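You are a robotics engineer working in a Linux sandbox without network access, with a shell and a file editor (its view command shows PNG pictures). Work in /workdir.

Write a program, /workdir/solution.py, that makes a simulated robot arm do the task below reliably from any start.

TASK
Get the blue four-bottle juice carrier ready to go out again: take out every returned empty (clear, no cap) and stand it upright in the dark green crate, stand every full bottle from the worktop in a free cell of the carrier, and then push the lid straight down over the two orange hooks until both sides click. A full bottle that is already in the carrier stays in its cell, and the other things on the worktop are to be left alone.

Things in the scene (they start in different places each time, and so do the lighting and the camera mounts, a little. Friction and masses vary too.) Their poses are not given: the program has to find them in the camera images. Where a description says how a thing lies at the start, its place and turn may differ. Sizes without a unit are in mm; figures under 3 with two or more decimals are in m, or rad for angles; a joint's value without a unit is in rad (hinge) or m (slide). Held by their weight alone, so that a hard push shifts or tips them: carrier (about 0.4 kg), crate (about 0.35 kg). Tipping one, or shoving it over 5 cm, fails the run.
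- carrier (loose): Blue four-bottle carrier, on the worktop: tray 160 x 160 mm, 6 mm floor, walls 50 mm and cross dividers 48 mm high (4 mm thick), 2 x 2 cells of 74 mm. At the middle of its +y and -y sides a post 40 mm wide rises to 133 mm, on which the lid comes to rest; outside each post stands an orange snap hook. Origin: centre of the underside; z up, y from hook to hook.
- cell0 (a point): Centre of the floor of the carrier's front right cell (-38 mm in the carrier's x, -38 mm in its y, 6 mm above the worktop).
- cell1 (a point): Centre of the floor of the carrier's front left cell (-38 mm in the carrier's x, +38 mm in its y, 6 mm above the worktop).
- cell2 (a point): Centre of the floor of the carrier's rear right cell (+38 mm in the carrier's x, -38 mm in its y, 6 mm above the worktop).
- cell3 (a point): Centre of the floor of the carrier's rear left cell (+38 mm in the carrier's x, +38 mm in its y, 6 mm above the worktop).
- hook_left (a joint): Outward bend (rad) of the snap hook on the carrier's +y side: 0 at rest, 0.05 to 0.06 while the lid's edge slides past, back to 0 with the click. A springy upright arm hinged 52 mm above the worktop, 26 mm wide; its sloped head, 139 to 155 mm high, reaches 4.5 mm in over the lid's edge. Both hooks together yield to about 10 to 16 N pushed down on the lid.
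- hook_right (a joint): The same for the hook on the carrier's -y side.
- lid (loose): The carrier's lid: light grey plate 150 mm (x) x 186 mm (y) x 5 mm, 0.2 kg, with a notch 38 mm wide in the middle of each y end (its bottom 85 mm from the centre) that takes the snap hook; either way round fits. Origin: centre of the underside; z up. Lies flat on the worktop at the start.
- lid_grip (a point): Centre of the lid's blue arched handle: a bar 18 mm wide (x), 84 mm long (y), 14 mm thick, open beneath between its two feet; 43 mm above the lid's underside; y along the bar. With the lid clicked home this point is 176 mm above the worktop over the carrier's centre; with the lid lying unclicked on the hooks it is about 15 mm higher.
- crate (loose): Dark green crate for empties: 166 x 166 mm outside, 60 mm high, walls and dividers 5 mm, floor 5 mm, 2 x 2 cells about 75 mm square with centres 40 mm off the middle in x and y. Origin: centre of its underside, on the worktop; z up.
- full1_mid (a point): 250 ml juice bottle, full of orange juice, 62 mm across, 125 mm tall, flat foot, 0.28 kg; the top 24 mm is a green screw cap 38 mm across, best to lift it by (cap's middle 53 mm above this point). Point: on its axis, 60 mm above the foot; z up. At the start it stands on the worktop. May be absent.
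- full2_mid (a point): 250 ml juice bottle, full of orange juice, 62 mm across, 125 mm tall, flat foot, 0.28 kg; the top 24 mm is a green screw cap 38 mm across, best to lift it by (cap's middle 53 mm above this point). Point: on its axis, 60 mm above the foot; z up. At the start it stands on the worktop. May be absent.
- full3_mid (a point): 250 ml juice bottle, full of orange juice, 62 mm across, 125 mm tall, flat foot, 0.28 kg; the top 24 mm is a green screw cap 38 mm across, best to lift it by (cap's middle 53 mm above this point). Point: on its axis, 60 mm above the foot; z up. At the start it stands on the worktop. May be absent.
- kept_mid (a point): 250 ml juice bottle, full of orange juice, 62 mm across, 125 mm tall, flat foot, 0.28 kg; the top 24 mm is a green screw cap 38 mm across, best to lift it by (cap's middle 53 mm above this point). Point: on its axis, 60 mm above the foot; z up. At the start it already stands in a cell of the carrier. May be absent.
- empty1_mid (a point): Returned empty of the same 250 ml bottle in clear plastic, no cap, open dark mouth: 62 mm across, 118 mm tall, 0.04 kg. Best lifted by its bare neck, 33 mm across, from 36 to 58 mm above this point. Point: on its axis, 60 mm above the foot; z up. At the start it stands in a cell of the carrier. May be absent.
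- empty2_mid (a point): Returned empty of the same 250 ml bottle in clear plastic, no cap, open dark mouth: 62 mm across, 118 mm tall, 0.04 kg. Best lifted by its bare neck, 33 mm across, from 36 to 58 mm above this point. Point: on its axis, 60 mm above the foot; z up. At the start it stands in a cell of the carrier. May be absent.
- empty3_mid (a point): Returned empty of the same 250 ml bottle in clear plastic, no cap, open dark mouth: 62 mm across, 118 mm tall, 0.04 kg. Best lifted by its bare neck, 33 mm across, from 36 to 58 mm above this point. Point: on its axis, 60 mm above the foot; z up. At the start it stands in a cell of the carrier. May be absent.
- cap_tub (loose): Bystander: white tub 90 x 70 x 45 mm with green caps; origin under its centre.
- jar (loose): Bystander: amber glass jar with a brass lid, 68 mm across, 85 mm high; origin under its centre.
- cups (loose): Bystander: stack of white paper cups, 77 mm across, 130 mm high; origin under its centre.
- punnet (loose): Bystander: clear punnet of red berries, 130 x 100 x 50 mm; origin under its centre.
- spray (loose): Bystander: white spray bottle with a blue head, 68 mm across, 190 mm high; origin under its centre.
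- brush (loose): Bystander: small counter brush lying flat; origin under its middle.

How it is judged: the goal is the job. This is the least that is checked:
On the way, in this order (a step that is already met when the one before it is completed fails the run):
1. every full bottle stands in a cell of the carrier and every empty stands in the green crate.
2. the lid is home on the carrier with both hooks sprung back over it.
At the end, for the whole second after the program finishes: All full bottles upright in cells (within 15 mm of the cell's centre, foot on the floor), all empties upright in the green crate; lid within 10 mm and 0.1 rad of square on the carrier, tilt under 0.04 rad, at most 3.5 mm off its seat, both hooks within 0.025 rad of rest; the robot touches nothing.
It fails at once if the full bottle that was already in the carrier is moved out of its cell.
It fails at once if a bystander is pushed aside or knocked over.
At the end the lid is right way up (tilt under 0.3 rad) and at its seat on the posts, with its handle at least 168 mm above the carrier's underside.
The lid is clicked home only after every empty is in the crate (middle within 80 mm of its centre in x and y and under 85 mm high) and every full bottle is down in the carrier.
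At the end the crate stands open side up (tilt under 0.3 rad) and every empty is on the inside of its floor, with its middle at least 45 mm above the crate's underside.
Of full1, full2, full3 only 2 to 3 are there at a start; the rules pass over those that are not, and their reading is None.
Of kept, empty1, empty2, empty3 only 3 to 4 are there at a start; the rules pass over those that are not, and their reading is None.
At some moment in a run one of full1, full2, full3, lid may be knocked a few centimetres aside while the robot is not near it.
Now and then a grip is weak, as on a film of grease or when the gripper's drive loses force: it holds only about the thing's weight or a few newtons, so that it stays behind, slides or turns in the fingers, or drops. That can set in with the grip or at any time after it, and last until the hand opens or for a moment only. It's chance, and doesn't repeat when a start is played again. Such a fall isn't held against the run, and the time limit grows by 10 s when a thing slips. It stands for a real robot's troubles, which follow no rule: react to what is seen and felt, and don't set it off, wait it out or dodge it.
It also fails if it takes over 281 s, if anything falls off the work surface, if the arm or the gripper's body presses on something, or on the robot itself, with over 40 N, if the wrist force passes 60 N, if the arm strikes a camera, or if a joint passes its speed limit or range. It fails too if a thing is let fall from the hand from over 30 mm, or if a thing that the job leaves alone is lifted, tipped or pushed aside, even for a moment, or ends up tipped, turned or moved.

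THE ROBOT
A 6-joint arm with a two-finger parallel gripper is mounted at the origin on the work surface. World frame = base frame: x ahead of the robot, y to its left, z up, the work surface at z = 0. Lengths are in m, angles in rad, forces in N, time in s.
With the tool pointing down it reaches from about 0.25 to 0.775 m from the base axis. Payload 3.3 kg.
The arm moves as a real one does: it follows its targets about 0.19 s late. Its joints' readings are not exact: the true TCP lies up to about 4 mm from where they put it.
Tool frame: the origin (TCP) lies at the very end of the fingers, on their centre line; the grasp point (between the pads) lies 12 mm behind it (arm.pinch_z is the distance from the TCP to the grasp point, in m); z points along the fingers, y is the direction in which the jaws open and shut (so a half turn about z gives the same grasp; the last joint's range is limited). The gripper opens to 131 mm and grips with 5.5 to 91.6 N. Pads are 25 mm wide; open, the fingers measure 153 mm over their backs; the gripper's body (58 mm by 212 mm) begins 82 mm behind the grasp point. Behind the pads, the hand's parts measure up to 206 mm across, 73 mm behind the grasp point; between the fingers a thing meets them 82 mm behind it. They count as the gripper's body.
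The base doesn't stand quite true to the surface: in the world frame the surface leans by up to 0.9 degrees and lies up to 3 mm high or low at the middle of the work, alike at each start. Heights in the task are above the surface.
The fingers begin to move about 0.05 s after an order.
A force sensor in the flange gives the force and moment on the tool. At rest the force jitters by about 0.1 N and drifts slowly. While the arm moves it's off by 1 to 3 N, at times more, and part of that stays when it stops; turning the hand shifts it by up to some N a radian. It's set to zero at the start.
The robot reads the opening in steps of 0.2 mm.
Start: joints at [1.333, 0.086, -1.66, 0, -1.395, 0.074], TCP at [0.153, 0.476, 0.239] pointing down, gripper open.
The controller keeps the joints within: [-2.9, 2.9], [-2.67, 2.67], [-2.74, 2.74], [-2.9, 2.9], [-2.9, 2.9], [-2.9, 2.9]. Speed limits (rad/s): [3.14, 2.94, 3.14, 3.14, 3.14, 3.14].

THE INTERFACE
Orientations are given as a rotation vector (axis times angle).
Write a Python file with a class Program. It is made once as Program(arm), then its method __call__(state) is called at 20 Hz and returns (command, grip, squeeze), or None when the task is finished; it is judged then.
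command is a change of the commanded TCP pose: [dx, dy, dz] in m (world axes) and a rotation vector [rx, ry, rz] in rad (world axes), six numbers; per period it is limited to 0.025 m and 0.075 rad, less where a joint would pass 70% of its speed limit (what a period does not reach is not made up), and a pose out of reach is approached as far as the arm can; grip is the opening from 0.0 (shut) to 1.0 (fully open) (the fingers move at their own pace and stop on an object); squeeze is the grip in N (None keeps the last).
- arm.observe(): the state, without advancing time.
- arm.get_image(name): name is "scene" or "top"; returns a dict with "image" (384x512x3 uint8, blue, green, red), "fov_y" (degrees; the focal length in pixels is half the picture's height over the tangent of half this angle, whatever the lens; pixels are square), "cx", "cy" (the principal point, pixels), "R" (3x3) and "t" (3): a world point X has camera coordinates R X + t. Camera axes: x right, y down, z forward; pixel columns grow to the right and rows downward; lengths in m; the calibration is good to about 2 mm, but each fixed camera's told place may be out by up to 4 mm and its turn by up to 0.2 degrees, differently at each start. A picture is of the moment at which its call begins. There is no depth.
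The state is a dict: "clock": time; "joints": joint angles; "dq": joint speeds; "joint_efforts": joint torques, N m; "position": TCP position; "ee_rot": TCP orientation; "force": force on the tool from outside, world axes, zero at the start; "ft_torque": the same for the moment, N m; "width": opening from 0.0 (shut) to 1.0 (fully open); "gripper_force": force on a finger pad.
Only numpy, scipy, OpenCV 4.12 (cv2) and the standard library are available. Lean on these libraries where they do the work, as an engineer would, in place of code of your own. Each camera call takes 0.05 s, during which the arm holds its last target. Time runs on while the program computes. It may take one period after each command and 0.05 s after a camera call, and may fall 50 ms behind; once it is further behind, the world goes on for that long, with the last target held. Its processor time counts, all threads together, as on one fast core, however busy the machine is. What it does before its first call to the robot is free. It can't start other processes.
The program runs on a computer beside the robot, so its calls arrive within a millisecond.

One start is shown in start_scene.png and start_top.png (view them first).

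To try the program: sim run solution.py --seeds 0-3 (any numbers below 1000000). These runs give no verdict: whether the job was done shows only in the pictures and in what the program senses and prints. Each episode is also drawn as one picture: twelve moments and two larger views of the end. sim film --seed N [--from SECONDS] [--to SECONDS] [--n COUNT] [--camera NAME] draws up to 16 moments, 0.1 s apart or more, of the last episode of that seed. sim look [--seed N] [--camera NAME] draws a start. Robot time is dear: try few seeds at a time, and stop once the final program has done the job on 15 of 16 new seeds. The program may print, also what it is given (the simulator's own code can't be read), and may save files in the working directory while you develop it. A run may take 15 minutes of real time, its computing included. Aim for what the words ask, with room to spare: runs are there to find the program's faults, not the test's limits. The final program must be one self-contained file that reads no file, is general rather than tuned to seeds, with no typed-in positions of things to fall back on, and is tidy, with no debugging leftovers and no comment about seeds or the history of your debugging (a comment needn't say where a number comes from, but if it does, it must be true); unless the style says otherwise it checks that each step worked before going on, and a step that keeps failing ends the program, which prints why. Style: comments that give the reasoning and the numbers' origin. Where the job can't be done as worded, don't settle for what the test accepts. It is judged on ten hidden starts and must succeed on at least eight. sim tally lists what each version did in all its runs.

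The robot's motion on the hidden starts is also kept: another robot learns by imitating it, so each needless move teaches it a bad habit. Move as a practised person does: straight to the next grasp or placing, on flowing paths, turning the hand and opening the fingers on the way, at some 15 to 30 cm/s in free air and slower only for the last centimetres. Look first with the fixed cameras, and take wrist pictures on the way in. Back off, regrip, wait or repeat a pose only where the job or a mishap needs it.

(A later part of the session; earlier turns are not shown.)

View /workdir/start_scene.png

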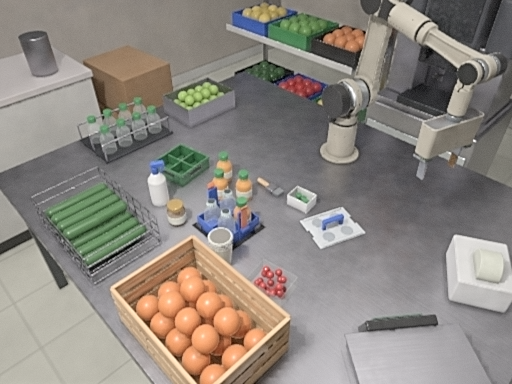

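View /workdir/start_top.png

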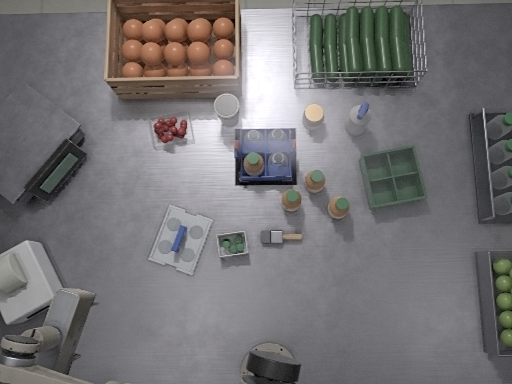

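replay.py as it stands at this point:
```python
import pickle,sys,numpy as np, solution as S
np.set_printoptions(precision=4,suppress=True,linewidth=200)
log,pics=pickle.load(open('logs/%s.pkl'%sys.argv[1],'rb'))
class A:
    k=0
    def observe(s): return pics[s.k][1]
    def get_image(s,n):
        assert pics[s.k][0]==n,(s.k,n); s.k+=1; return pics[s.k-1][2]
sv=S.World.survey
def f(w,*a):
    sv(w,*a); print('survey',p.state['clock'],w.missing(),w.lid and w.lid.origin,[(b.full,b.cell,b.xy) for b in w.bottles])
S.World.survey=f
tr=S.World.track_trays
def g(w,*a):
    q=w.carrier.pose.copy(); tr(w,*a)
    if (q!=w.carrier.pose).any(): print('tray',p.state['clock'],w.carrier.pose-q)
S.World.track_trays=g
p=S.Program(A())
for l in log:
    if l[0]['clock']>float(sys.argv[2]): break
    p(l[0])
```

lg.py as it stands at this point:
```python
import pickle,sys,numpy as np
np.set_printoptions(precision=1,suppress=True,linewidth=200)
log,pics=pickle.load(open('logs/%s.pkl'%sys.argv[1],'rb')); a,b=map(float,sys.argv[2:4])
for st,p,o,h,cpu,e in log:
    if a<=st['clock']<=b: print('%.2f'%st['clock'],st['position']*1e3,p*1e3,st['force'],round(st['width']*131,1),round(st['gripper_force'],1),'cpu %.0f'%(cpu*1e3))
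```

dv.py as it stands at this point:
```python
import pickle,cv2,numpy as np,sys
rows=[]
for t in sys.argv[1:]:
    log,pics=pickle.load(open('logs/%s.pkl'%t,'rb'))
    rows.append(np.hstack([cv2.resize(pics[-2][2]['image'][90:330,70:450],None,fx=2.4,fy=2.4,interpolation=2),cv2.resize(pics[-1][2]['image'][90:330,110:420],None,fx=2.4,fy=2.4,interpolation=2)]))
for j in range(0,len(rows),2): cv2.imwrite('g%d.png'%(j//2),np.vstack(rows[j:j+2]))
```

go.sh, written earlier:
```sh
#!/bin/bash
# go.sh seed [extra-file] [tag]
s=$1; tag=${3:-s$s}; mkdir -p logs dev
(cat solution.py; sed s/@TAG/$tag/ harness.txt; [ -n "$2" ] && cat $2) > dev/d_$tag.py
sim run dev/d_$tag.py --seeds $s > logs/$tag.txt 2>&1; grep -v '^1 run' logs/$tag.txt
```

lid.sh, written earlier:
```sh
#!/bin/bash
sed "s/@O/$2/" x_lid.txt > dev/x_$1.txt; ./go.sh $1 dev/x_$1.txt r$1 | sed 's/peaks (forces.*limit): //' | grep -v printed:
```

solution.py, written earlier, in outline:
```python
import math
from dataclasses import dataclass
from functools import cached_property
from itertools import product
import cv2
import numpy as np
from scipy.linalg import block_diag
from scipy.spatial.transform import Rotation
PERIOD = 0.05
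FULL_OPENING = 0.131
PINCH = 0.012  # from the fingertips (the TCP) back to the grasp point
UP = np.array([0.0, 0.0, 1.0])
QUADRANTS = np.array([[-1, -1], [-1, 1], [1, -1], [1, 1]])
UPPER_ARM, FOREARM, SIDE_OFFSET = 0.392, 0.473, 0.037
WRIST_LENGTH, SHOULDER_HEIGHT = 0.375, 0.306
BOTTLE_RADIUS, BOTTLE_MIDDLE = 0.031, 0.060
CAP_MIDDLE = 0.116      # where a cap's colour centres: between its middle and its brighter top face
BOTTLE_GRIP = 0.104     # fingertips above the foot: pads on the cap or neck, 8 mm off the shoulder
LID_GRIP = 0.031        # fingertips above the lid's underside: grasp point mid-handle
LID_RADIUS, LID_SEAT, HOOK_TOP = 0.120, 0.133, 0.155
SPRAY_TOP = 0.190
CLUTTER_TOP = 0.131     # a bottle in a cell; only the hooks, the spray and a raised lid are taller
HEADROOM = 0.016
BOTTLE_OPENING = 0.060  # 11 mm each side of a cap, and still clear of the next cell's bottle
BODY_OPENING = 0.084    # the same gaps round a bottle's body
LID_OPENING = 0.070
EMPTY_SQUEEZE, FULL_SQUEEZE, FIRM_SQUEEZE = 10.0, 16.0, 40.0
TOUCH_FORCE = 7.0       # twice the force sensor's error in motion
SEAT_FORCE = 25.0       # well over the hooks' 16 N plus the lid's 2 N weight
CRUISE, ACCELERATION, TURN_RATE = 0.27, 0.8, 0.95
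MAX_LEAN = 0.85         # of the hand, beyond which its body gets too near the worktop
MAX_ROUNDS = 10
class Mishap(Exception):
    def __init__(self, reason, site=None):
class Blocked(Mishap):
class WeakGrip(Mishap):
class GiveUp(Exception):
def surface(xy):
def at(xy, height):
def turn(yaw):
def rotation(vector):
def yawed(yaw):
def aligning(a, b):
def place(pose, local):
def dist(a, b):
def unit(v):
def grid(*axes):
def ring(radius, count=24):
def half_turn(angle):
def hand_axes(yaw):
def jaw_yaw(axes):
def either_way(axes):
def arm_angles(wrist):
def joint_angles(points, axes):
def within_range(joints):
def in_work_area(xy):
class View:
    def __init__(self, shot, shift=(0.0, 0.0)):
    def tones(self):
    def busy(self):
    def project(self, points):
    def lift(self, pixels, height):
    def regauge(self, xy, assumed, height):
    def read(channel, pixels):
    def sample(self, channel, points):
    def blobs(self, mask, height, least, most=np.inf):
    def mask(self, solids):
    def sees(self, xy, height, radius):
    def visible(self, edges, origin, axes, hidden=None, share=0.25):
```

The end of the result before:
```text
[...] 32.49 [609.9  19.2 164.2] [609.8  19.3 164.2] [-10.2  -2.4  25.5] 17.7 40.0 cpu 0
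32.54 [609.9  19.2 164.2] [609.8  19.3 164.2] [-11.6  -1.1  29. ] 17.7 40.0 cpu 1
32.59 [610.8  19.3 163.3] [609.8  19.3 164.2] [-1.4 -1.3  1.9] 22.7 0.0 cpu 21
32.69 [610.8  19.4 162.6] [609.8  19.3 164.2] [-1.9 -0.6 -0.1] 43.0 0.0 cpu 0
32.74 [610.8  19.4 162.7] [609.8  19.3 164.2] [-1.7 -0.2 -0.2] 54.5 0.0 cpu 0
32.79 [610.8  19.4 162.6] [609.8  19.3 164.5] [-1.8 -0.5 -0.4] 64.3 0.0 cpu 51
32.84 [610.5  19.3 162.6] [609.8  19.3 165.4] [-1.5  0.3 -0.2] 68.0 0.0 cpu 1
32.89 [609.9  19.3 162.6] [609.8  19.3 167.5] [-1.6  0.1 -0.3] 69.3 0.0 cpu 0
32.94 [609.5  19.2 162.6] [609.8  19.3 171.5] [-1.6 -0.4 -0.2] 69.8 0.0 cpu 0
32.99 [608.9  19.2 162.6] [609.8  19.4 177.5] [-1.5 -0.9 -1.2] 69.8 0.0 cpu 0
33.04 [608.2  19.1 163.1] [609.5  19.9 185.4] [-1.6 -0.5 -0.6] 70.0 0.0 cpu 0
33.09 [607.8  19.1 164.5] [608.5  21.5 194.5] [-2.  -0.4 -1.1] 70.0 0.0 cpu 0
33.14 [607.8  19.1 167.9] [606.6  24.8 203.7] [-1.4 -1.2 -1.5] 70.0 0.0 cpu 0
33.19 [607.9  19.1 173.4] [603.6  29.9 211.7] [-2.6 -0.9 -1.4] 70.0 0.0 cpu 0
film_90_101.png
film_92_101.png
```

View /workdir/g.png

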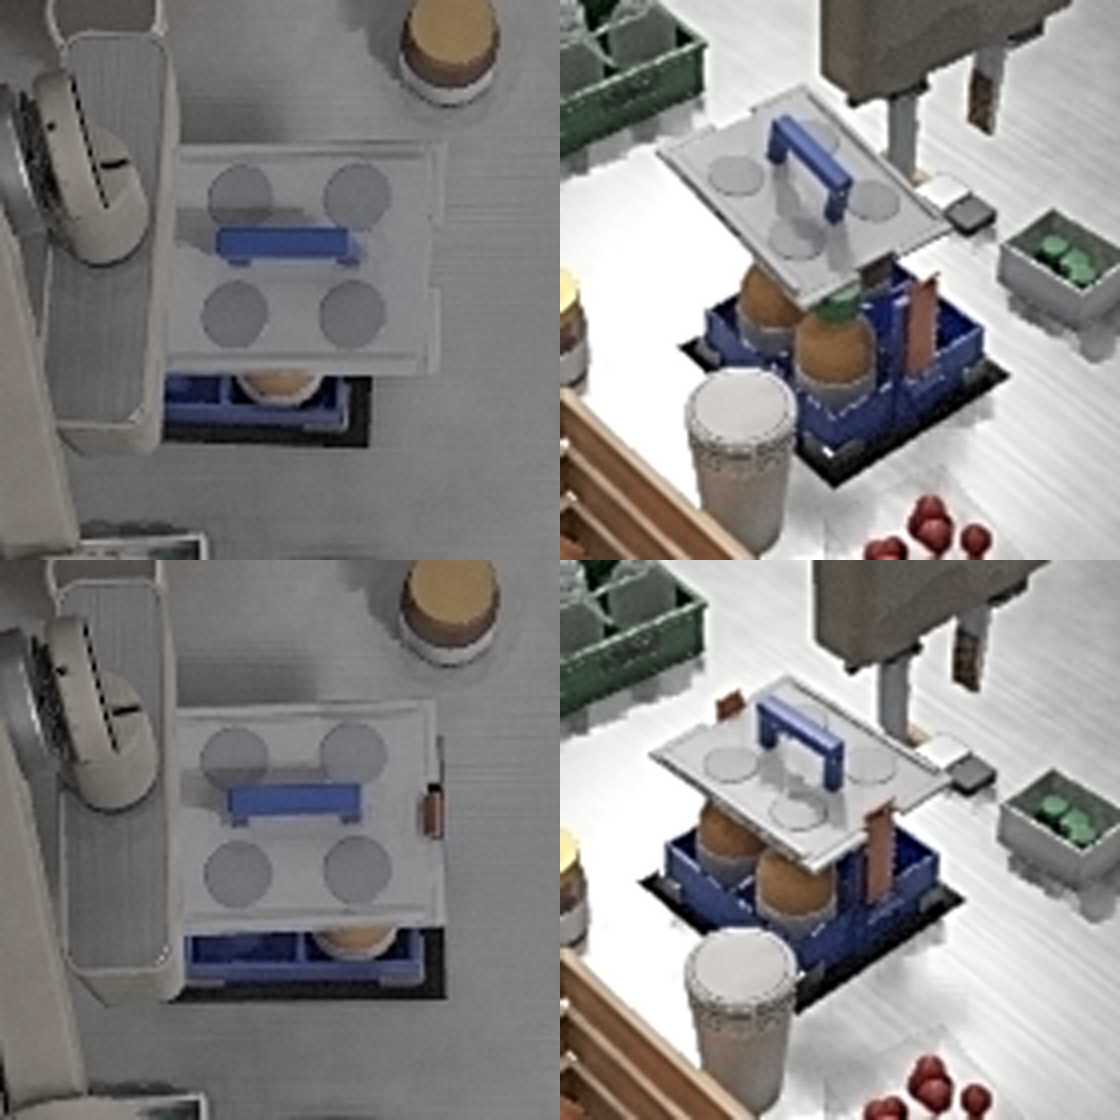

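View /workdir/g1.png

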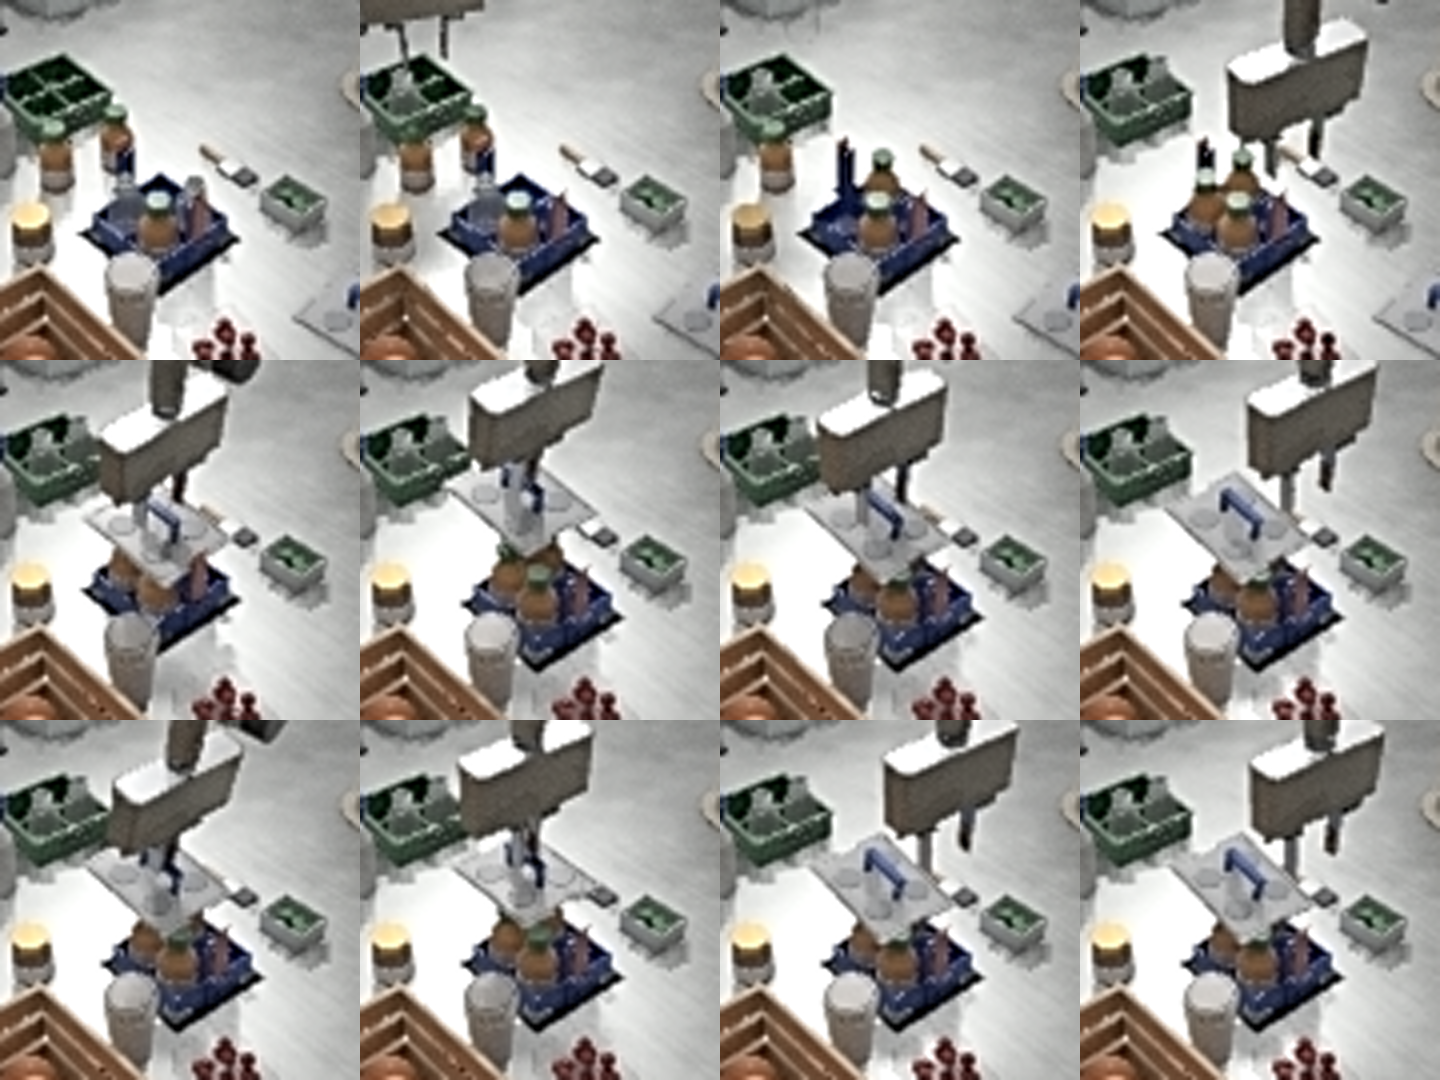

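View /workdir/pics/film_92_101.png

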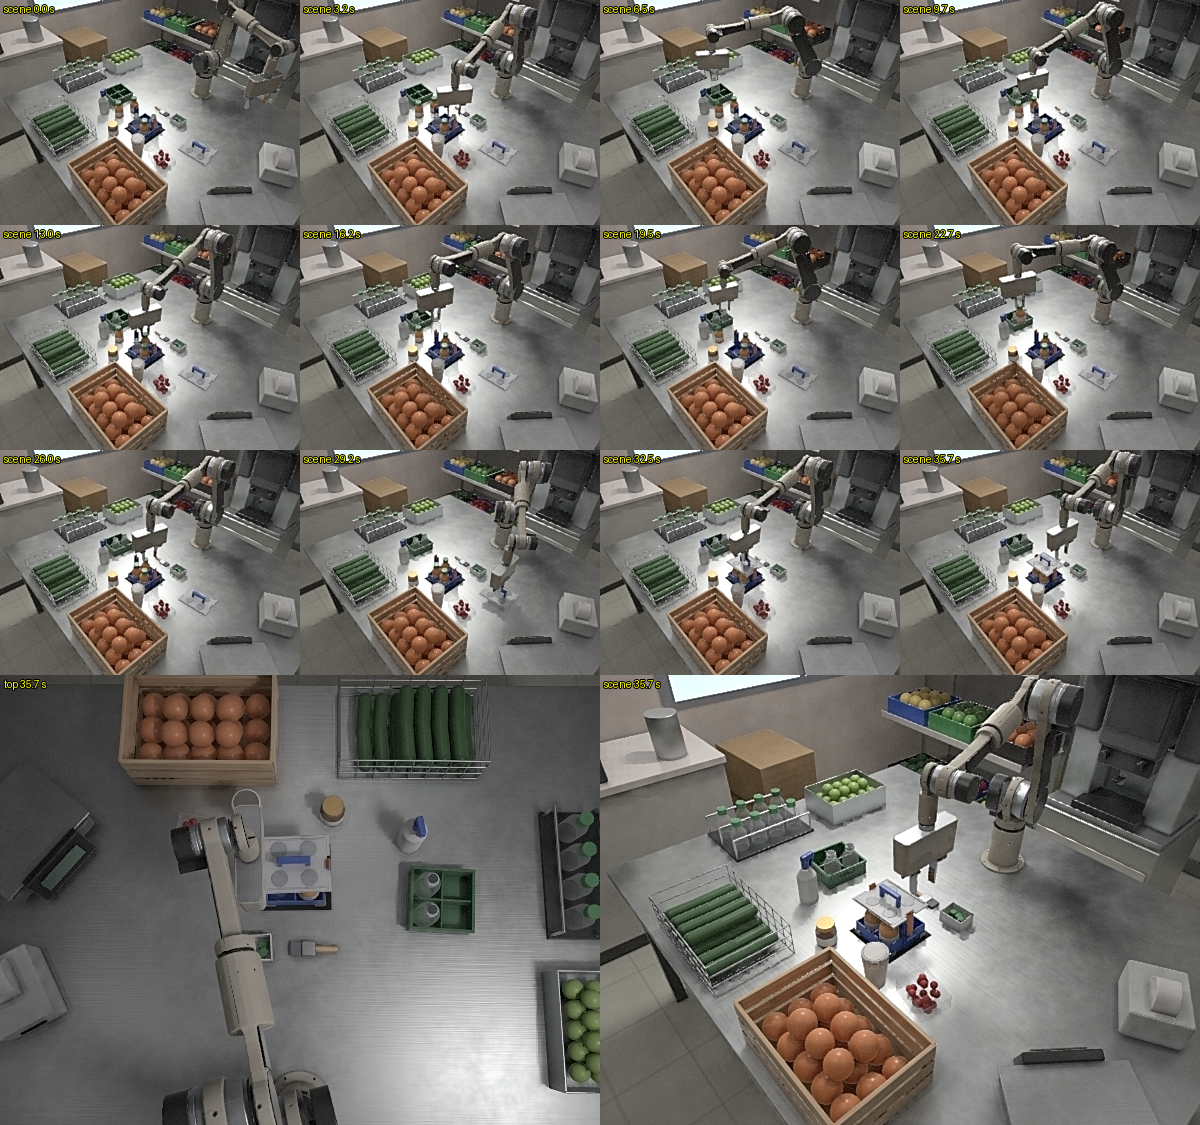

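```bash
cd /workdir && cat > t30.py <<'EOF'
import pickle,glob,numpy as np,os
np.set_printoptions(precision=0,suppress=True,linewidth=220)
for f in sorted(glob.glob('logs/*.pkl'),key=os.path.getmtime):
    try: log,pics=pickle.load(open(f,'rb'))
    except Exception as e: continue
    idx=[i for i,l in enumerate(log) if l[3]==.018]
    if not idx: continue
    e=idx[0]
    while e+1<len(log) and log[e+1][3]==.018: e+=1
    seg=[l for l in log[max(idx[0],e-30):e+2] if l[0]['position'][2]<0.182]
    if not seg: continue
    print(f[5:-4].ljust(8),'zend %.1f'%(seg[-1][0]['position'][2]*1e3),np.array([l[0]['force'][2] for l in seg]))
EOF
python3 t30.py; cat lid.sh x_lid.txt x_rest.txt
```

```text
s5       zend 163.9 [ 3.  3.  3.  3.  3.  3.  4.  4.  3.  4.  3.  4.  3.  4. -2.  2.  2.  2.  2.  2.  4.  6.  6.  9. 10. 11. 13. 14. 16. 17. 19. 19.]
s2       zend 164.3 [-2. -1. -6. -3. -3. -3. -3. -3. -3. -3. -3. -2. -2. -2. -2. -2. -2. -1.  1.  2.  2.  6.  8.  9. 11. 12. 14. 15. 16. 17. 18. 19.]
s4       zend 164.2 [-1. -0.  2.  4.  2.  3. -1. -1. -2.  2.  2. 11. 11. 14. 18. 20. 22.]
s1       zend 164.1 [-1.  2.  4.  7.  4.  6.  4.  2.  3.  3.  3. 15. 16. 17. 18. 21. 23.]
s8       zend 164.4 [ 0.  2.  4.  6.  3.  1.  0. -1. -2.  1. 12. 13. 13. 16. 19. 21. 24.]
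e7       zend 170.8 [-5. -5. -2. -0.]
e15      zend 179.7 [-1. -3. -4. -3. -3. -2. -1. -2. -1. -1. -2. -2. -2. -1. -1.]
s0       zend 164.7 [-1.  2.  4.  6.  6.  4.  0.  1. -0. -2. -2.  2. 12. 14. 18. 23. 26.]
s3       zend 164.2 [-0. -0.  2.  4.  6.  6.  1. -0. -0. -0. -2. -1. 15. 16. 16. 19. 24.]
s6       zend 164.2 [-1.  0.  3.  5.  6. -1. -1. -1.  0. -2. -1.  7. 13. 14. 18. 22. 25.]
s7       zend 33.8 [4. 4. 2.]
r3       zend 164.1 [-1.  0.  2.  2.  4. 11. -1. -1. -2. -1. -3. -1. 16. 16. 16. 17. 23.]
r6       zend 170.0 [ 6.  1. -4. -0. -0. -0. -2. 25.]
r0       zend 164.6 [-1.  1.  2.  3.  5.  1. -3.  0.  1.  1. -1.  1. 15. 15. 17. 23. 26.]
r4       zend 164.3 [-1.  2.  4.  4.  5.  3. -2.  0. -0. -1. -3.  7. 12. 13. 19. 23. 27.]
r9       zend 164.5 [-0.  2.  2.  4.  6. -1. -1. -1. -1. -3. -3. 14. 13. 15. 21. 24.]
r10      zend 164.5 [ 1.  1.  3.  4.  6.  6.  1. -1. -1. -0. -2. 10. 19. 20. 21. 24.]
r13      zend 175.3 [ 7.  7.  7.  7.  8. 26.]
r15      zend 174.9 [ 6.  7.  6.  6.  9. 27.]
r11      zend 174.8 [ 7.  6.  6.  7. 19. 27.]
r5       zend 177.2 [-3.  1.  3.  4.]
r8       zend 179.6 [-4. -4. -3. -3. -5. -3. -2. -4. -4. -3. -3. -0. -2.]
r2       zend 161.7 [-1. -1.  1.  3.  5. 12. -0.  1. -1. -1. -3. -3. 15. 15. 16. 18.  0.  1. 21. 23.]
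r12      zend 164.8 [-0.  2.  3.  4.  6.  3. -3. -1. -0. -1. -2.  9. 14. 14. 17. 22. 25.]
s17      zend 164.9 [ 1.  3.  4.  6.  3.  8.  1.  1. -0. -1.  5. 11. 12. 18. 22. 26.]
s19      zend 164.0 [-1.  0.  3.  4.  5.  3.  7. -2. -1. -1. -2.  4.  7. 11. 16. 20. 24.]
s16      zend 164.4 [ 1.  2.  4.  5.  7.  6.  8.  2.  2.  1.  0.  5. 16. 17. 19. 25.]
s20      zend 164.1 [ 1.  3.  4.  5.  8.  5. -2. -0. -0. -1.  1.  7.  8. 16. 19. 24.]
s22      zend 163.7 [-1.  1.  3.  4.  6. 13.  9.  1. -0. -1. -2. -2. 12. 15. 15. 20. 25.]
s21      zend 164.5 [ 0.  1.  3.  5.  6.  7. -1.  1.  0. -0. -2.  1. 15. 16. 18. 24.]
s18      zend 29.9 [4. 4. 2.]
r19      zend 163.9 [ 0.  1.  2.  4.  6.  3.  6.  7.  7. -5.  5.  6.  2.  5. 16. 16. 20. 24.]
r7       zend 164.3 [-1.  1.  3.  5.  7.  4.  2. -0.  0. -1. -2. -1. 16. 18. 18. 23.]
r1       zend 164.3 [ 0.  1.  3.  5.  6.  5.  6.  1.  0. -1. -1.  4. 12. 12. 18. 22. 26.]
s101     zend 164.2 [ 1.  1.  4.  6.  7. 19.  1.  2.  0. -1. -2. -1. 14. 15. 17. 22. 26.]
#!/bin/bash
sed "s/@O/$2/" x_lid.txt > dev/x_$1.txt; ./go.sh $1 dev/x_$1.txt r$1 | sed 's/peaks (forces.*limit): //' | grep -v printed:
# aim the first lid press off by a few mm
_off=np.array(@O); _carry=Program.carry; _k=[0]
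def _c(s,path,**k):
    if s.held_width==.018 and not _k[0]:
        _k[0]=1; a=k['aim']; k['aim']=lambda:a()+np.r_[turn(s.world.carrier.pose[2])@_off,0]
    yield from _carry(s,path,**k)
Program.carry=_c
_sv=World.survey
def _s(w,*a):
    _sv(w,*a)
    if w.lid and not w.lid.on_worktop: print('  lid',((w.lid.xy-w.carrier.pose[:2])@turn(w.carrier.pose[2])*1e3).round(1),'h %.1f'%(w.lid.height*1e3),w.lid.axes[2,:2].round(3),'yaw %.3f'%half_turn(w.lid.yaw-w.carrier.pose[2]))
World.survey=_s
World.next_transfer=lambda *a:None
_carry=Program.carry; _k=[0]
def _c(s,path,**k):
    if s.held_width==.018 and not _k[0]:
        _k[0]=1; k['limit']=5
    yield from _carry(s,path,**k)
Program.carry=_c
_sv=World.survey
def _s(w,*a):
    _sv(w,*a)
    if w.lid and not w.lid.on_worktop: print('  lid',((w.lid.xy-w.carrier.pose[:2])@turn(w.carrier.pose[2])*1e3).round(1),'h %.1f'%(w.lid.height*1e3),w.lid.axes[2,:2].round(3),'yaw %.3f'%half_turn(w.lid.yaw-w.carrier.pose[2]))
World.survey=_s
World.next_transfer=lambda *a:None
```

```bash
cd /workdir && grep -h wrist logs/r13.txt logs/r15.txt logs/r11.txt; python3 - <<'EOF'
import pickle,numpy as np
np.set_printoptions(precision=1,suppress=True,linewidth=220)
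for t in ('r13','r15','r11'):
    log,_=pickle.load(open('logs/%s.pkl'%t,'rb'))
    e=[i for i,l in enumerate(log) if l[3]==.018][0]
    while log[e+1][3]==.018: e+=1
    print(t,np.array([l[0]['force'][2] for l in log[e-12:e+5]]),np.array([l[0]['position'][2]*1e3 for l in log[e-12:e+5]]))
EOF
cat > x_spike.txt <<'EOF'
_k=[0]
def _hook(s,st):
    if s.held_width==.018 and not _k[0] and st['position'][2]<0.1749 and dist(st['position'],s.world.carrier.pose)<.01 and st['force'][2]>3:
        _k[0]=st['clock']; st['force']=np.array(st['force'])+[0,0,30]; print('spike',st['clock'],st['position'])
def _post(s,st,r): return None if _k[0] and st['clock']>_k[0]+16 else r
_sv=World.survey
def _s(w,*a):
    _sv(w,*a)
    if w.lid and not w.lid.on_worktop: print('  lid',((w.lid.xy-w.carrier.pose[:2])@turn(w.carrier.pose[2])*1e3).round(1),'h %.1f'%(w.lid.height*1e3),w.lid.axes[2,:2].round(3),'yaw %.3f'%half_turn(w.lid.yaw-w.carrier.pose[2]),w.carrier.pose-w.carrier.first_pose)
World.survey=_s
EOF
./go.sh 101 x_spike.txt r101
```

```text
  peaks (forces smoothed over 0.04 s; joint_speed as a share of its limit): {'wrist_N': 25.78, 'joint_speed': 0.34}
  peaks (forces smoothed over 0.04 s; joint_speed as a share of its limit): {'wrist_N': 26.62, 'joint_speed': 0.25}
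  peaks (forces smoothed over 0.04 s; joint_speed as a share of its limit): {'wrist_N': 28.39, 'joint_speed': 0.33}
r13 [-1.2 -2.3 -1.2 -0.7 -0.5  6.2  6.8  6.8  6.8  7.2  7.2  6.6  7.8 25.8 29.8  2.9  0.6] [198.8 195.5 192.5 189.8 187.6 185.9 184.7 183.4 181.9 180.4 178.8 177.3 175.8 175.3 175.2 174.  173.1]
r15 [-1.4 -0.7 -1.3 -0.9 -0.7  5.6  6.8  6.1  6.4  6.5  6.5  6.2  8.9 27.4 29.2  1.9  0.8] [197.  194.2 191.7 189.4 187.3 185.7 184.4 183.1 181.6 180.  178.4 176.9 175.4 174.9 174.8 173.6 172.6]
r11 [-2.6 -1.7 -2.2 -1.3 -1.   6.1  5.7  6.9  6.7  6.2  6.   6.5 18.7 27.  34.   3.6  0.6] [197.6 194.6 191.7 189.1 186.9 185.2 184.1 182.7 181.2 179.6 178.1 176.5 175.2 174.8 174.7 173.5 172.5]
seed 101: ran (35.13 s, 0.23 s of it while the program computed)
  peaks (forces smoothed over 0.04 s; joint_speed as a share of its limit): {'wrist_N': 13.15, 'joint_speed': 0.2}
  printed:
    spike 31.9917 [0.61008129 0.01938462 0.17428309]
      lid [5.6 2.9] h 133.5 [0.012 0.004] yaw 0.011 [-0.00366667 -0.003      -0.03703704]
    done: the bottles are exchanged and the lid is seen to be home
    lid [5.6 2.9] h 133.5 tilt 0.012 yaw 0.011 stock {True: 3, False: 2} eye [ 2. -0.  0.] 22
seed 101 drawn, picture: /workdir/pics/film_93_101.png
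```

```bash
cd /workdir && python3 replay.py r101 31.9; python3 lg.py r101 31.5 32.6; python3 dv.py r101 s101; sim film --seed 101 --from 30 --to 35 --n 4 --camera top
```

View /workdir/g0.png

```text
31.54 [609.7  21.1 188.1] [609.8  19.4 179.2] [-1.5 -1.2 -0.9] 17.7 40.0 cpu 0
31.59 [609.8  20.7 186.1] [609.8  19.4 177.7] [-1.5 -1.6 -2.2] 17.7 40.0 cpu 0
31.64 [609.9  20.4 184.5] [609.8  19.4 176.2] [-2.1 -0.9  2.8] 17.7 40.0 cpu 1
31.69 [610.1  20.1 183.3] [609.8  19.4 174.7] [-2.7 -1.1  7.6] 17.7 40.0 cpu 0
31.74 [610.2  19.9 182.1] [609.8  19.4 173.2] [-3.5 -1.5 -1.3] 17.7 40.0 cpu 0
31.79 [610.   19.6 180.2] [609.8  19.4 171.7] [-3.6 -3.   0.4] 17.7 40.0 cpu 0
31.84 [609.8  19.5 178.2] [609.8  19.4 170.2] [-4.  -2.6  4. ] 17.7 40.0 cpu 0
31.89 [609.8  19.4 176.6] [609.8  19.4 168.7] [-4.4 -2.3  4.9] 17.7 40.0 cpu 0
31.94 [609.9  19.4 175.2] [609.8  19.4 167.2] [-4.2 -2.1  8.1] 17.7 40.0 cpu 0
31.99 [610.1  19.4 174.3] [609.8  19.4 174.3] [-5.8 -1.5 49.8] 17.7 40.0 cpu 0
32.04 [610.4  19.4 172.9] [609.8  19.4 174.3] [-2.8 -1.   8.6] 17.7 40.0 cpu 0
32.09 [610.3  19.5 171.5] [609.8  19.4 174.3] [-1.6 -0.5  0.5] 22.9 0.0 cpu 20
32.19 [610.2  19.4 171.2] [609.8  19.4 174.3] [-1.4 -0.2  0.5] 43.0 0.0 cpu 0
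32.24 [610.2  19.5 171.2] [609.8  19.4 174.3] [-1.5 -0.3  0.4] 54.5 0.0 cpu 0
32.29 [610.   19.4 171.2] [609.8  19.4 174.5] [-1.6  0.4  0.4] 64.3 0.0 cpu 55
32.34 [609.3  19.4 171.2] [609.8  19.4 175.4] [-1.9 -0.   0.1] 68.0 0.0 cpu 0
32.39 [609.   19.3 171.4] [609.8  19.5 177.6] [-2.1 -0.4  0.5] 69.3 0.0 cpu 1
32.44 [609.   19.3 171.8] [609.7  19.7 181.6] [-1.9 -0.8  0.2] 69.8 0.0 cpu 0
32.49 [609.1  19.3 172.5] [609.3  20.3 187.5] [-1.5 -0.3 -0.1] 69.8 0.0 cpu 0
32.54 [609.1  19.3 173.5] [608.5  21.8 195.1] [-1.5  0.3 -0.8] 70.0 0.0 cpu 0
32.59 [608.9  19.3 175.6] [606.7  24.8 203.4] [-2.6 -0.8 -1.8] 70.0 0.0 cpu 0
picture: /workdir/pics/part_7_101.png
```

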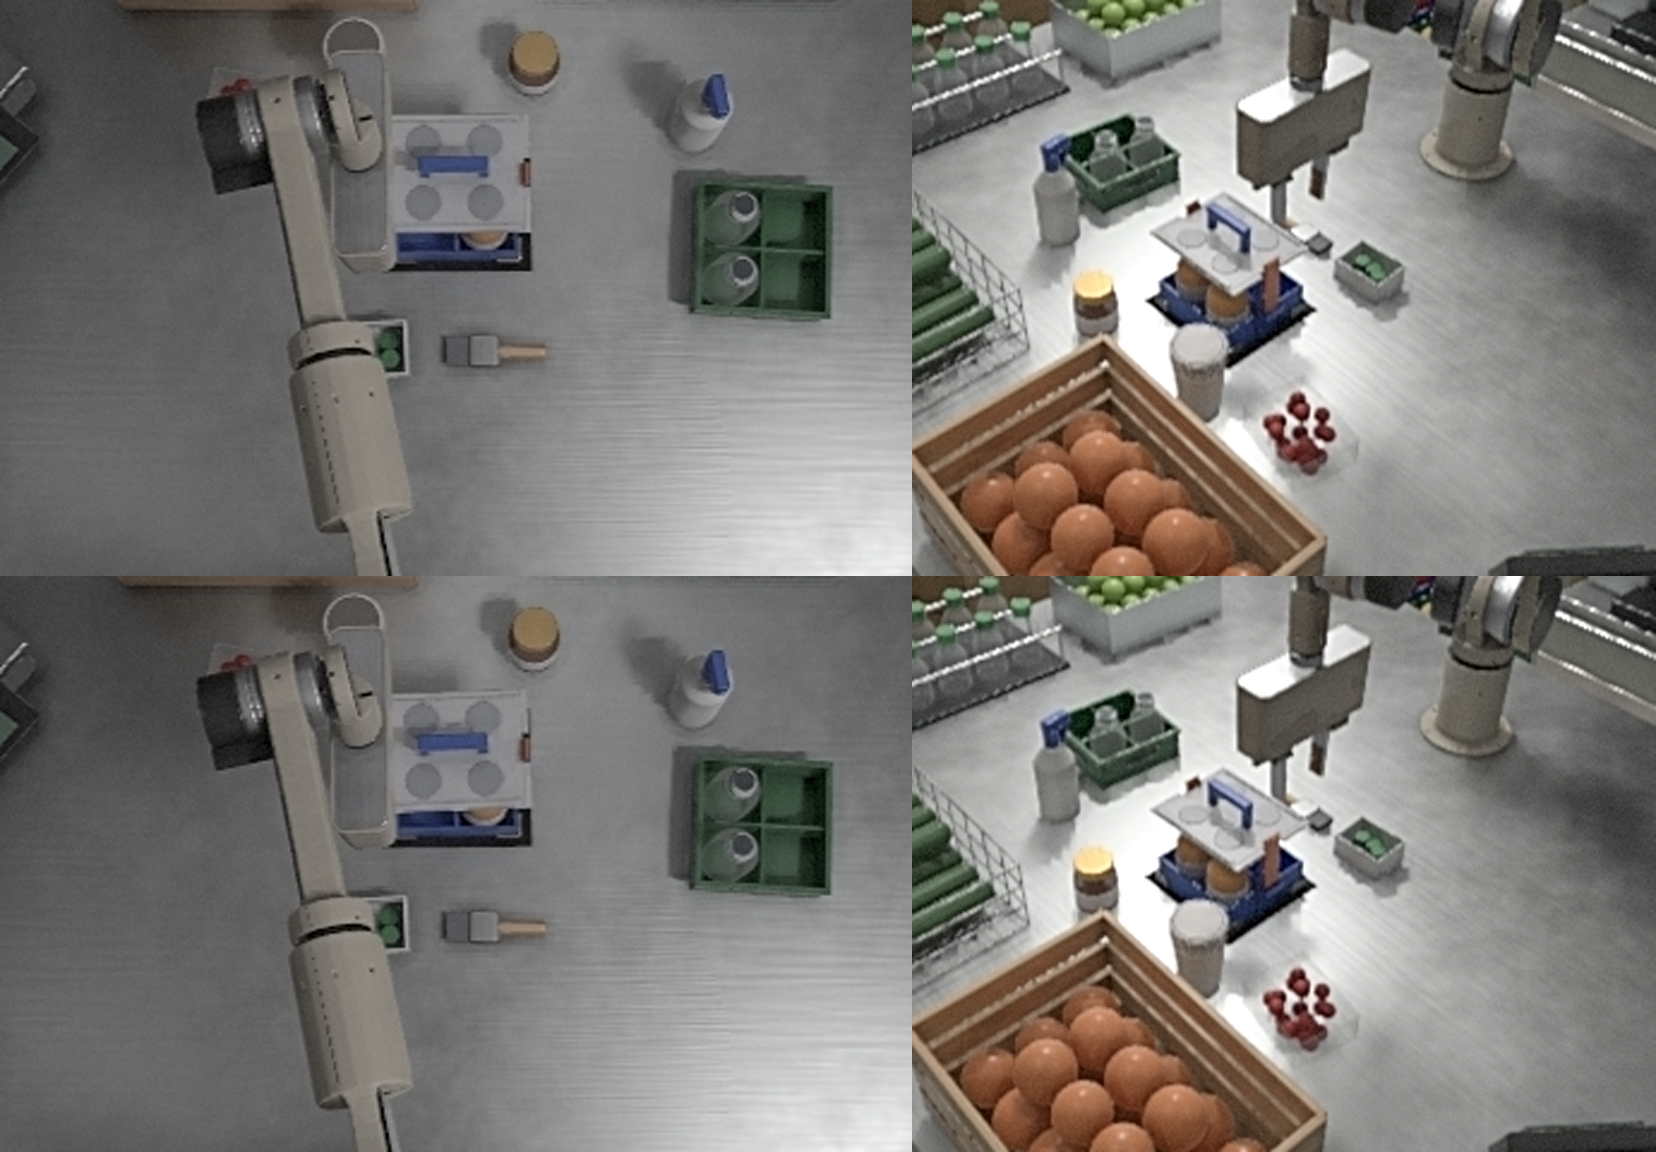

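```bash
cd /workdir && python3 - <<'EOF'
import pickle,cv2,numpy as np
r=[]
for t in ('r101','s101'):
    log,pics=pickle.load(open('logs/%s.pkl'%t,'rb'))
    tops=[p for p in pics if p[0]=='top']; sc=[p for p in pics if p[0]=='scene']
    r.append(np.hstack([cv2.resize(p[2]['image'][130:215,205:300],None,fx=5,fy=5,interpolation=2) for p in (tops[0],tops[-1])]+[cv2.resize(p[2]['image'][165:250,195:290],None,fx=5,fy=5,interpolation=2) for p in (sc[0],sc[-1])]))
cv2.imwrite('g.png',np.vstack(r))
EOF
python3 lg.py r101 32.5 33.7; python3 replay.py r101 40
```

View /workdir/g.png

```text
32.54 [609.1  19.3 173.5] [608.5  21.8 195.1] [-1.5  0.3 -0.8] 70.0 0.0 cpu 0
32.59 [608.9  19.3 175.6] [606.7  24.8 203.4] [-2.6 -0.8 -1.8] 70.0 0.0 cpu 0
32.64 [608.6  19.3 179.2] [603.9  29.6 211.2] [-1.3 -1.  -1.9] 70.0 0.0 cpu 0
32.69 [608.3  19.3 184.7] [600.   36.3 217.4] [-1.9 -2.5 -1.9] 70.0 0.0 cpu 1
32.74 [607.7  20.2 191.5] [595.   44.8 221.7] [-1.6 -1.2 -1. ] 70.0 0.0 cpu 0
32.79 [606.6  22.8 199.1] [589.1  54.9 224. ] [-1.7 -1.6 -1.3] 70.0 0.0 cpu 0
32.84 [604.7  27.3 206.6] [582.8  65.6 224.5] [-0.8 -0.7  0.5] 70.0 0.0 cpu 0
32.89 [602.   33.7 213.5] [576.7  76.1 224.3] [-1.2 -2.5 -0.9] 70.0 0.0 cpu 0
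32.94 [599.2  41.9 219.8] [571.3  85.3 224. ] [-1.  -2.8  0.7] 70.0 0.0 cpu 0
32.99 [594.8  51.3 223.9] [567.   92.8 223.6] [-0.2 -2.9 -0.8] 70.0 0.0 cpu 0
33.04 [589.2  61.  225.9] [563.6  98.5 222.9] [-0.7 -1.4  0.2] 70.0 0.0 cpu 1
33.09 [583.2  70.4 226.9] [561.3 102.5 222.1] [-2.8 -1.   0.6] 70.0 0.0 cpu 0
33.14 [577.4  79.1 227.2] [560.  104.7 221.2] [-1.5 -1.   0.2] 70.0 0.0 cpu 0
33.19 [572.   86.7 227. ] [559.5 105.5 220.4] [-3.  -0.3  0.4] 70.0 0.0 cpu 0
33.24 [567.3  92.7 226.3] [559.4 105.7 220. ] [-3.6  0.2  0.7] 70.0 0.0 cpu 0
33.29 [564.2  97.5 225.1] [559.4 105.7 220. ] [-2.8  0.4  0.7] 70.0 0.0 cpu 0
33.34 [562.3 100.9 223.8] [559.4 105.7 220. ] [-2.   0.5 -0.2] 70.0 0.0 cpu 0
33.39 [561.1 102.9 222.6] [559.4 105.7 220. ] [-2.4 -0.   0.1] 70.0 0.0 cpu 0
33.44 [560.4 104.  221.7] [559.4 105.7 220. ] [-1.5 -0.5 -0.3] 70.0 0.0 cpu 0
33.49 [560.  104.6 221.1] [559.4 105.7 220. ] [-1.4 -0.7 -0.6] 70.0 0.0 cpu 0
33.54 [559.9 104.9 220.7] [559.4 105.7 220. ] [-1.2 -0.9  0.2] 70.0 0.0 cpu 298
tray 33.5417 [-0.0037 -0.003  -0.037 ]
survey 33.5417 [] [0.6141 0.0191 0.1333] [(False, 1, array([ 0.4995, -0.3342])), (False, 3, array([ 0.5801, -0.3385])), (True, 3, array([0.6486, 0.0538])), (True, 0, array([ 0.5704, -0.0227])), (True, 2, array([ 0.6474, -0.022 ]))]
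done: the bottles are exchanged and the lid is seen to be home
```

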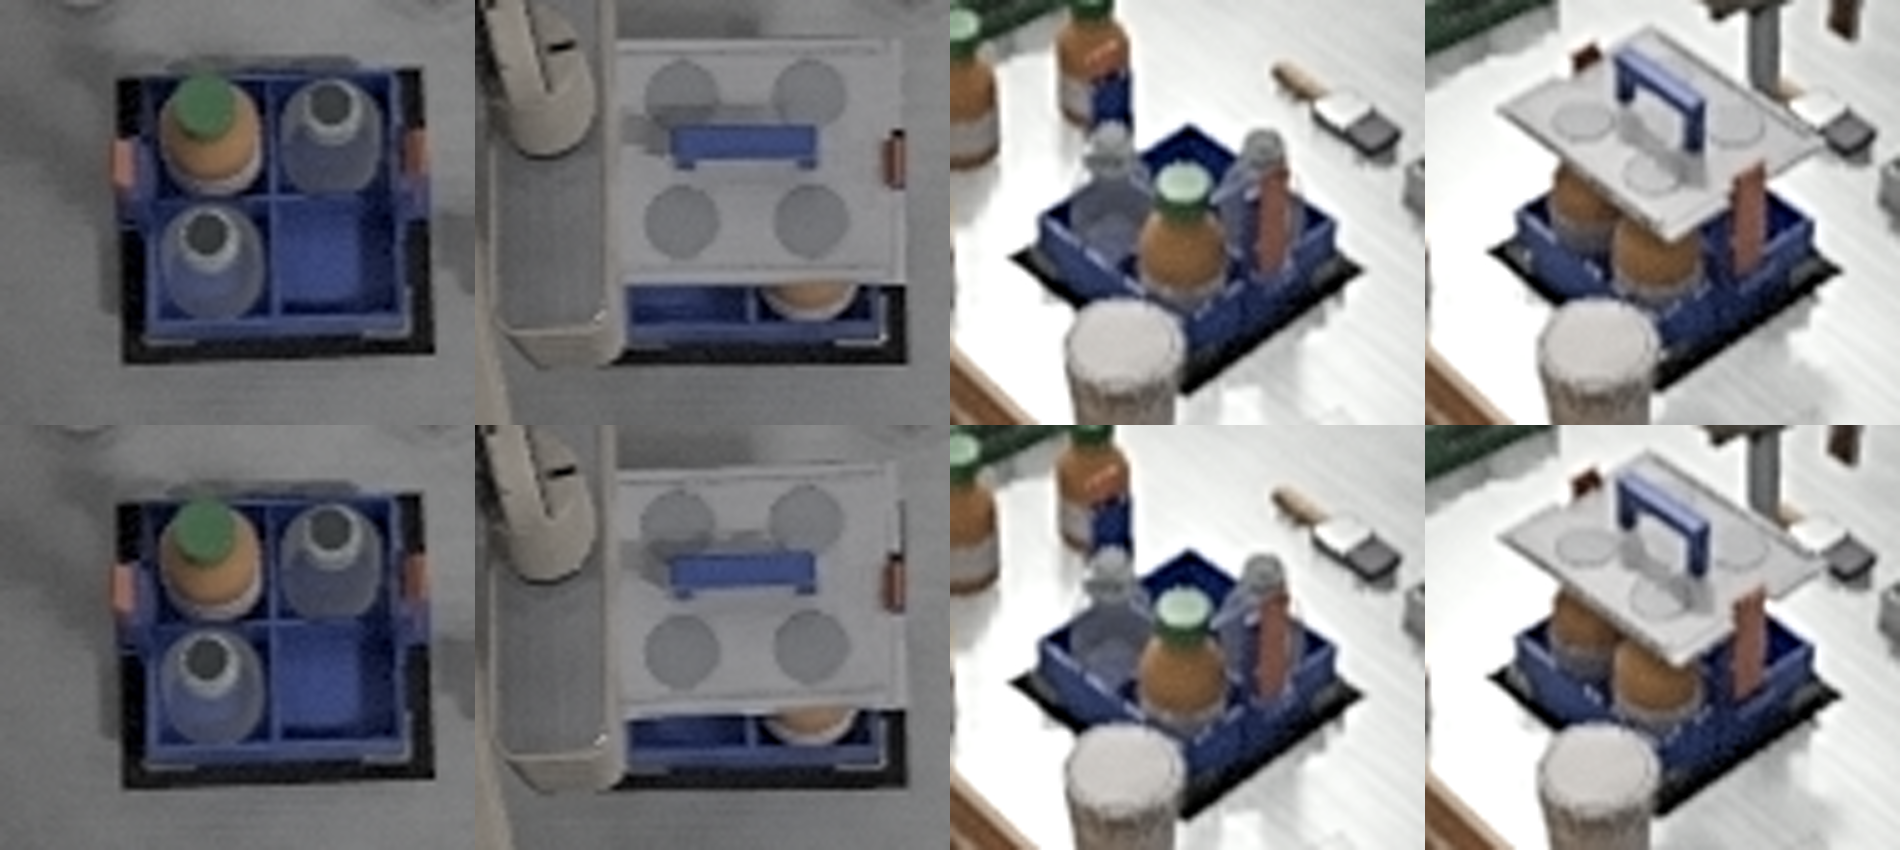

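```bash
cd /workdir && cat > t31.py <<'EOF'
from solution import *
import pickle,sys,time
np.set_printoptions(precision=1,suppress=True,linewidth=200)
def V(p,shift=(0,0)):
    v=View(p[2],shift); v.hidden=v.mask(arm_solids(p[1]['position'],rotation(p[1]['ee_rot']))); return v
for t in sys.argv[1:]:
    log,pics=pickle.load(open('logs/%s.pkl'%t,'rb')); w=World(V(pics[0]),V(pics[1])); tr=w.carrier; P=tr.pose.copy(); print(t,tr.score)
    for p in pics[2:]:
        if p[0]!='top': print('%.1f scene'%p[1]['clock']); continue
        v=V(p); e=v.visible(tr.edges,at(P,0),yawed(P[2]),share=.1)
        if not e: print('%.1f hidden'%p[1]['clock']); continue
        sh=sum(len(x[0]) for x in e)/sum(len(x[0]) for x in tr.edges)
        q,s=fit(v,e,P,.015,.1); print('%.1f share %.2f stay %.3f best %.3f'%(p[1]['clock'],sh,score_at(v,e,P),s),(q-P)*1e3)
EOF
python3 t31.py s101
```

```text
s101 0.35630888
0.7 share 1.00 stay 0.358 best 0.357 [ 0.3  0.  -3.7]
1.0 share 1.00 stay 0.352 best 0.351 [ 0.3  0.  -3.7]
1.3 share 1.00 stay 0.355 best 0.355 [ 0.3  0.  -3.7]
1.6 share 1.00 stay 0.352 best 0.352 [ 0.3  0.  -3.7]
1.8 share 1.00 stay 0.351 best 0.350 [0.3 0.  0. ]
2.1 share 1.00 stay 0.350 best 0.349 [ 0.3  0.  -3.7]
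2.4 share 0.82 stay 0.366 best 0.365 [ 0.3  0.  -3.7]
2.7 share 0.57 stay 0.432 best 0.431 [0.  0.3 3.7]
3.2 share 0.47 stay 0.420 best 0.419 [-0.3  0.7  7.4]
3.5 share 0.46 stay 0.409 best 0.409 [-0.3  0.7  7.4]
7.7 share 1.00 stay 0.379 best 0.379 [ 0.3  0.  -3.7]
8.3 share 1.00 stay 0.380 best 0.380 [0. 0. 0.]
8.7 scene
9.0 scene
9.7 share 0.78 stay 0.347 best 0.346 [ 0.3 -0.7  0. ]
11.3 share 0.39 stay 0.299 best 0.299 [ 1.  -0.7  7.4]
13.1 share 0.15 stay 0.520 best 0.518 [0.3 0.7 7.4]
14.6 share 0.26 stay 0.461 best 0.460 [-0.7  0.7  7.4]
14.9 share 0.26 stay 0.466 best 0.473 [-3.   0.3 14.8]
19.1 share 1.00 stay 0.361 best 0.359 [-0.3  0.3 -3.7]
19.5 share 1.00 stay 0.363 best 0.361 [-0.3  0.3 -3.7]
19.9 share 1.00 stay 0.354 best 0.353 [ 0.3  0.  -3.7]
20.1 share 1.00 stay 0.339 best 0.338 [ 0.3  0.  -3.7]
20.4 scene
21.2 share 0.78 stay 0.320 best 0.320 [ 0.  -0.7 -3.7]
22.9 share 0.28 stay 0.330 best 0.331 [ 0.7 -0.7  3.7]
24.8 share 0.25 stay 0.466 best 0.467 [-2.3  0.3 11.1]
26.6 scene
26.8 scene
27.2 scene
27.5 scene
28.2 share 1.00 stay 0.341 best 0.338 [ 0.   0.  -7.4]
30.7 share 0.76 stay 0.205 best 0.307 [ -3.3  -0.3 -44.4]
30.9 share 0.59 stay 0.175 best 0.306 [ -3.7   0.  -44.4]
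32.6 share 0.37 stay 0.062 best 0.215 [ -3.7  -2.3 -18.5]
34.1 share 0.74 stay 0.083 best 0.172 [ -3.3  -1.3 -25.9]
34.1 scene
34.3 share 0.74 stay 0.088 best 0.172 [ -3.3  -1.3 -25.9]
34.3 scene
```

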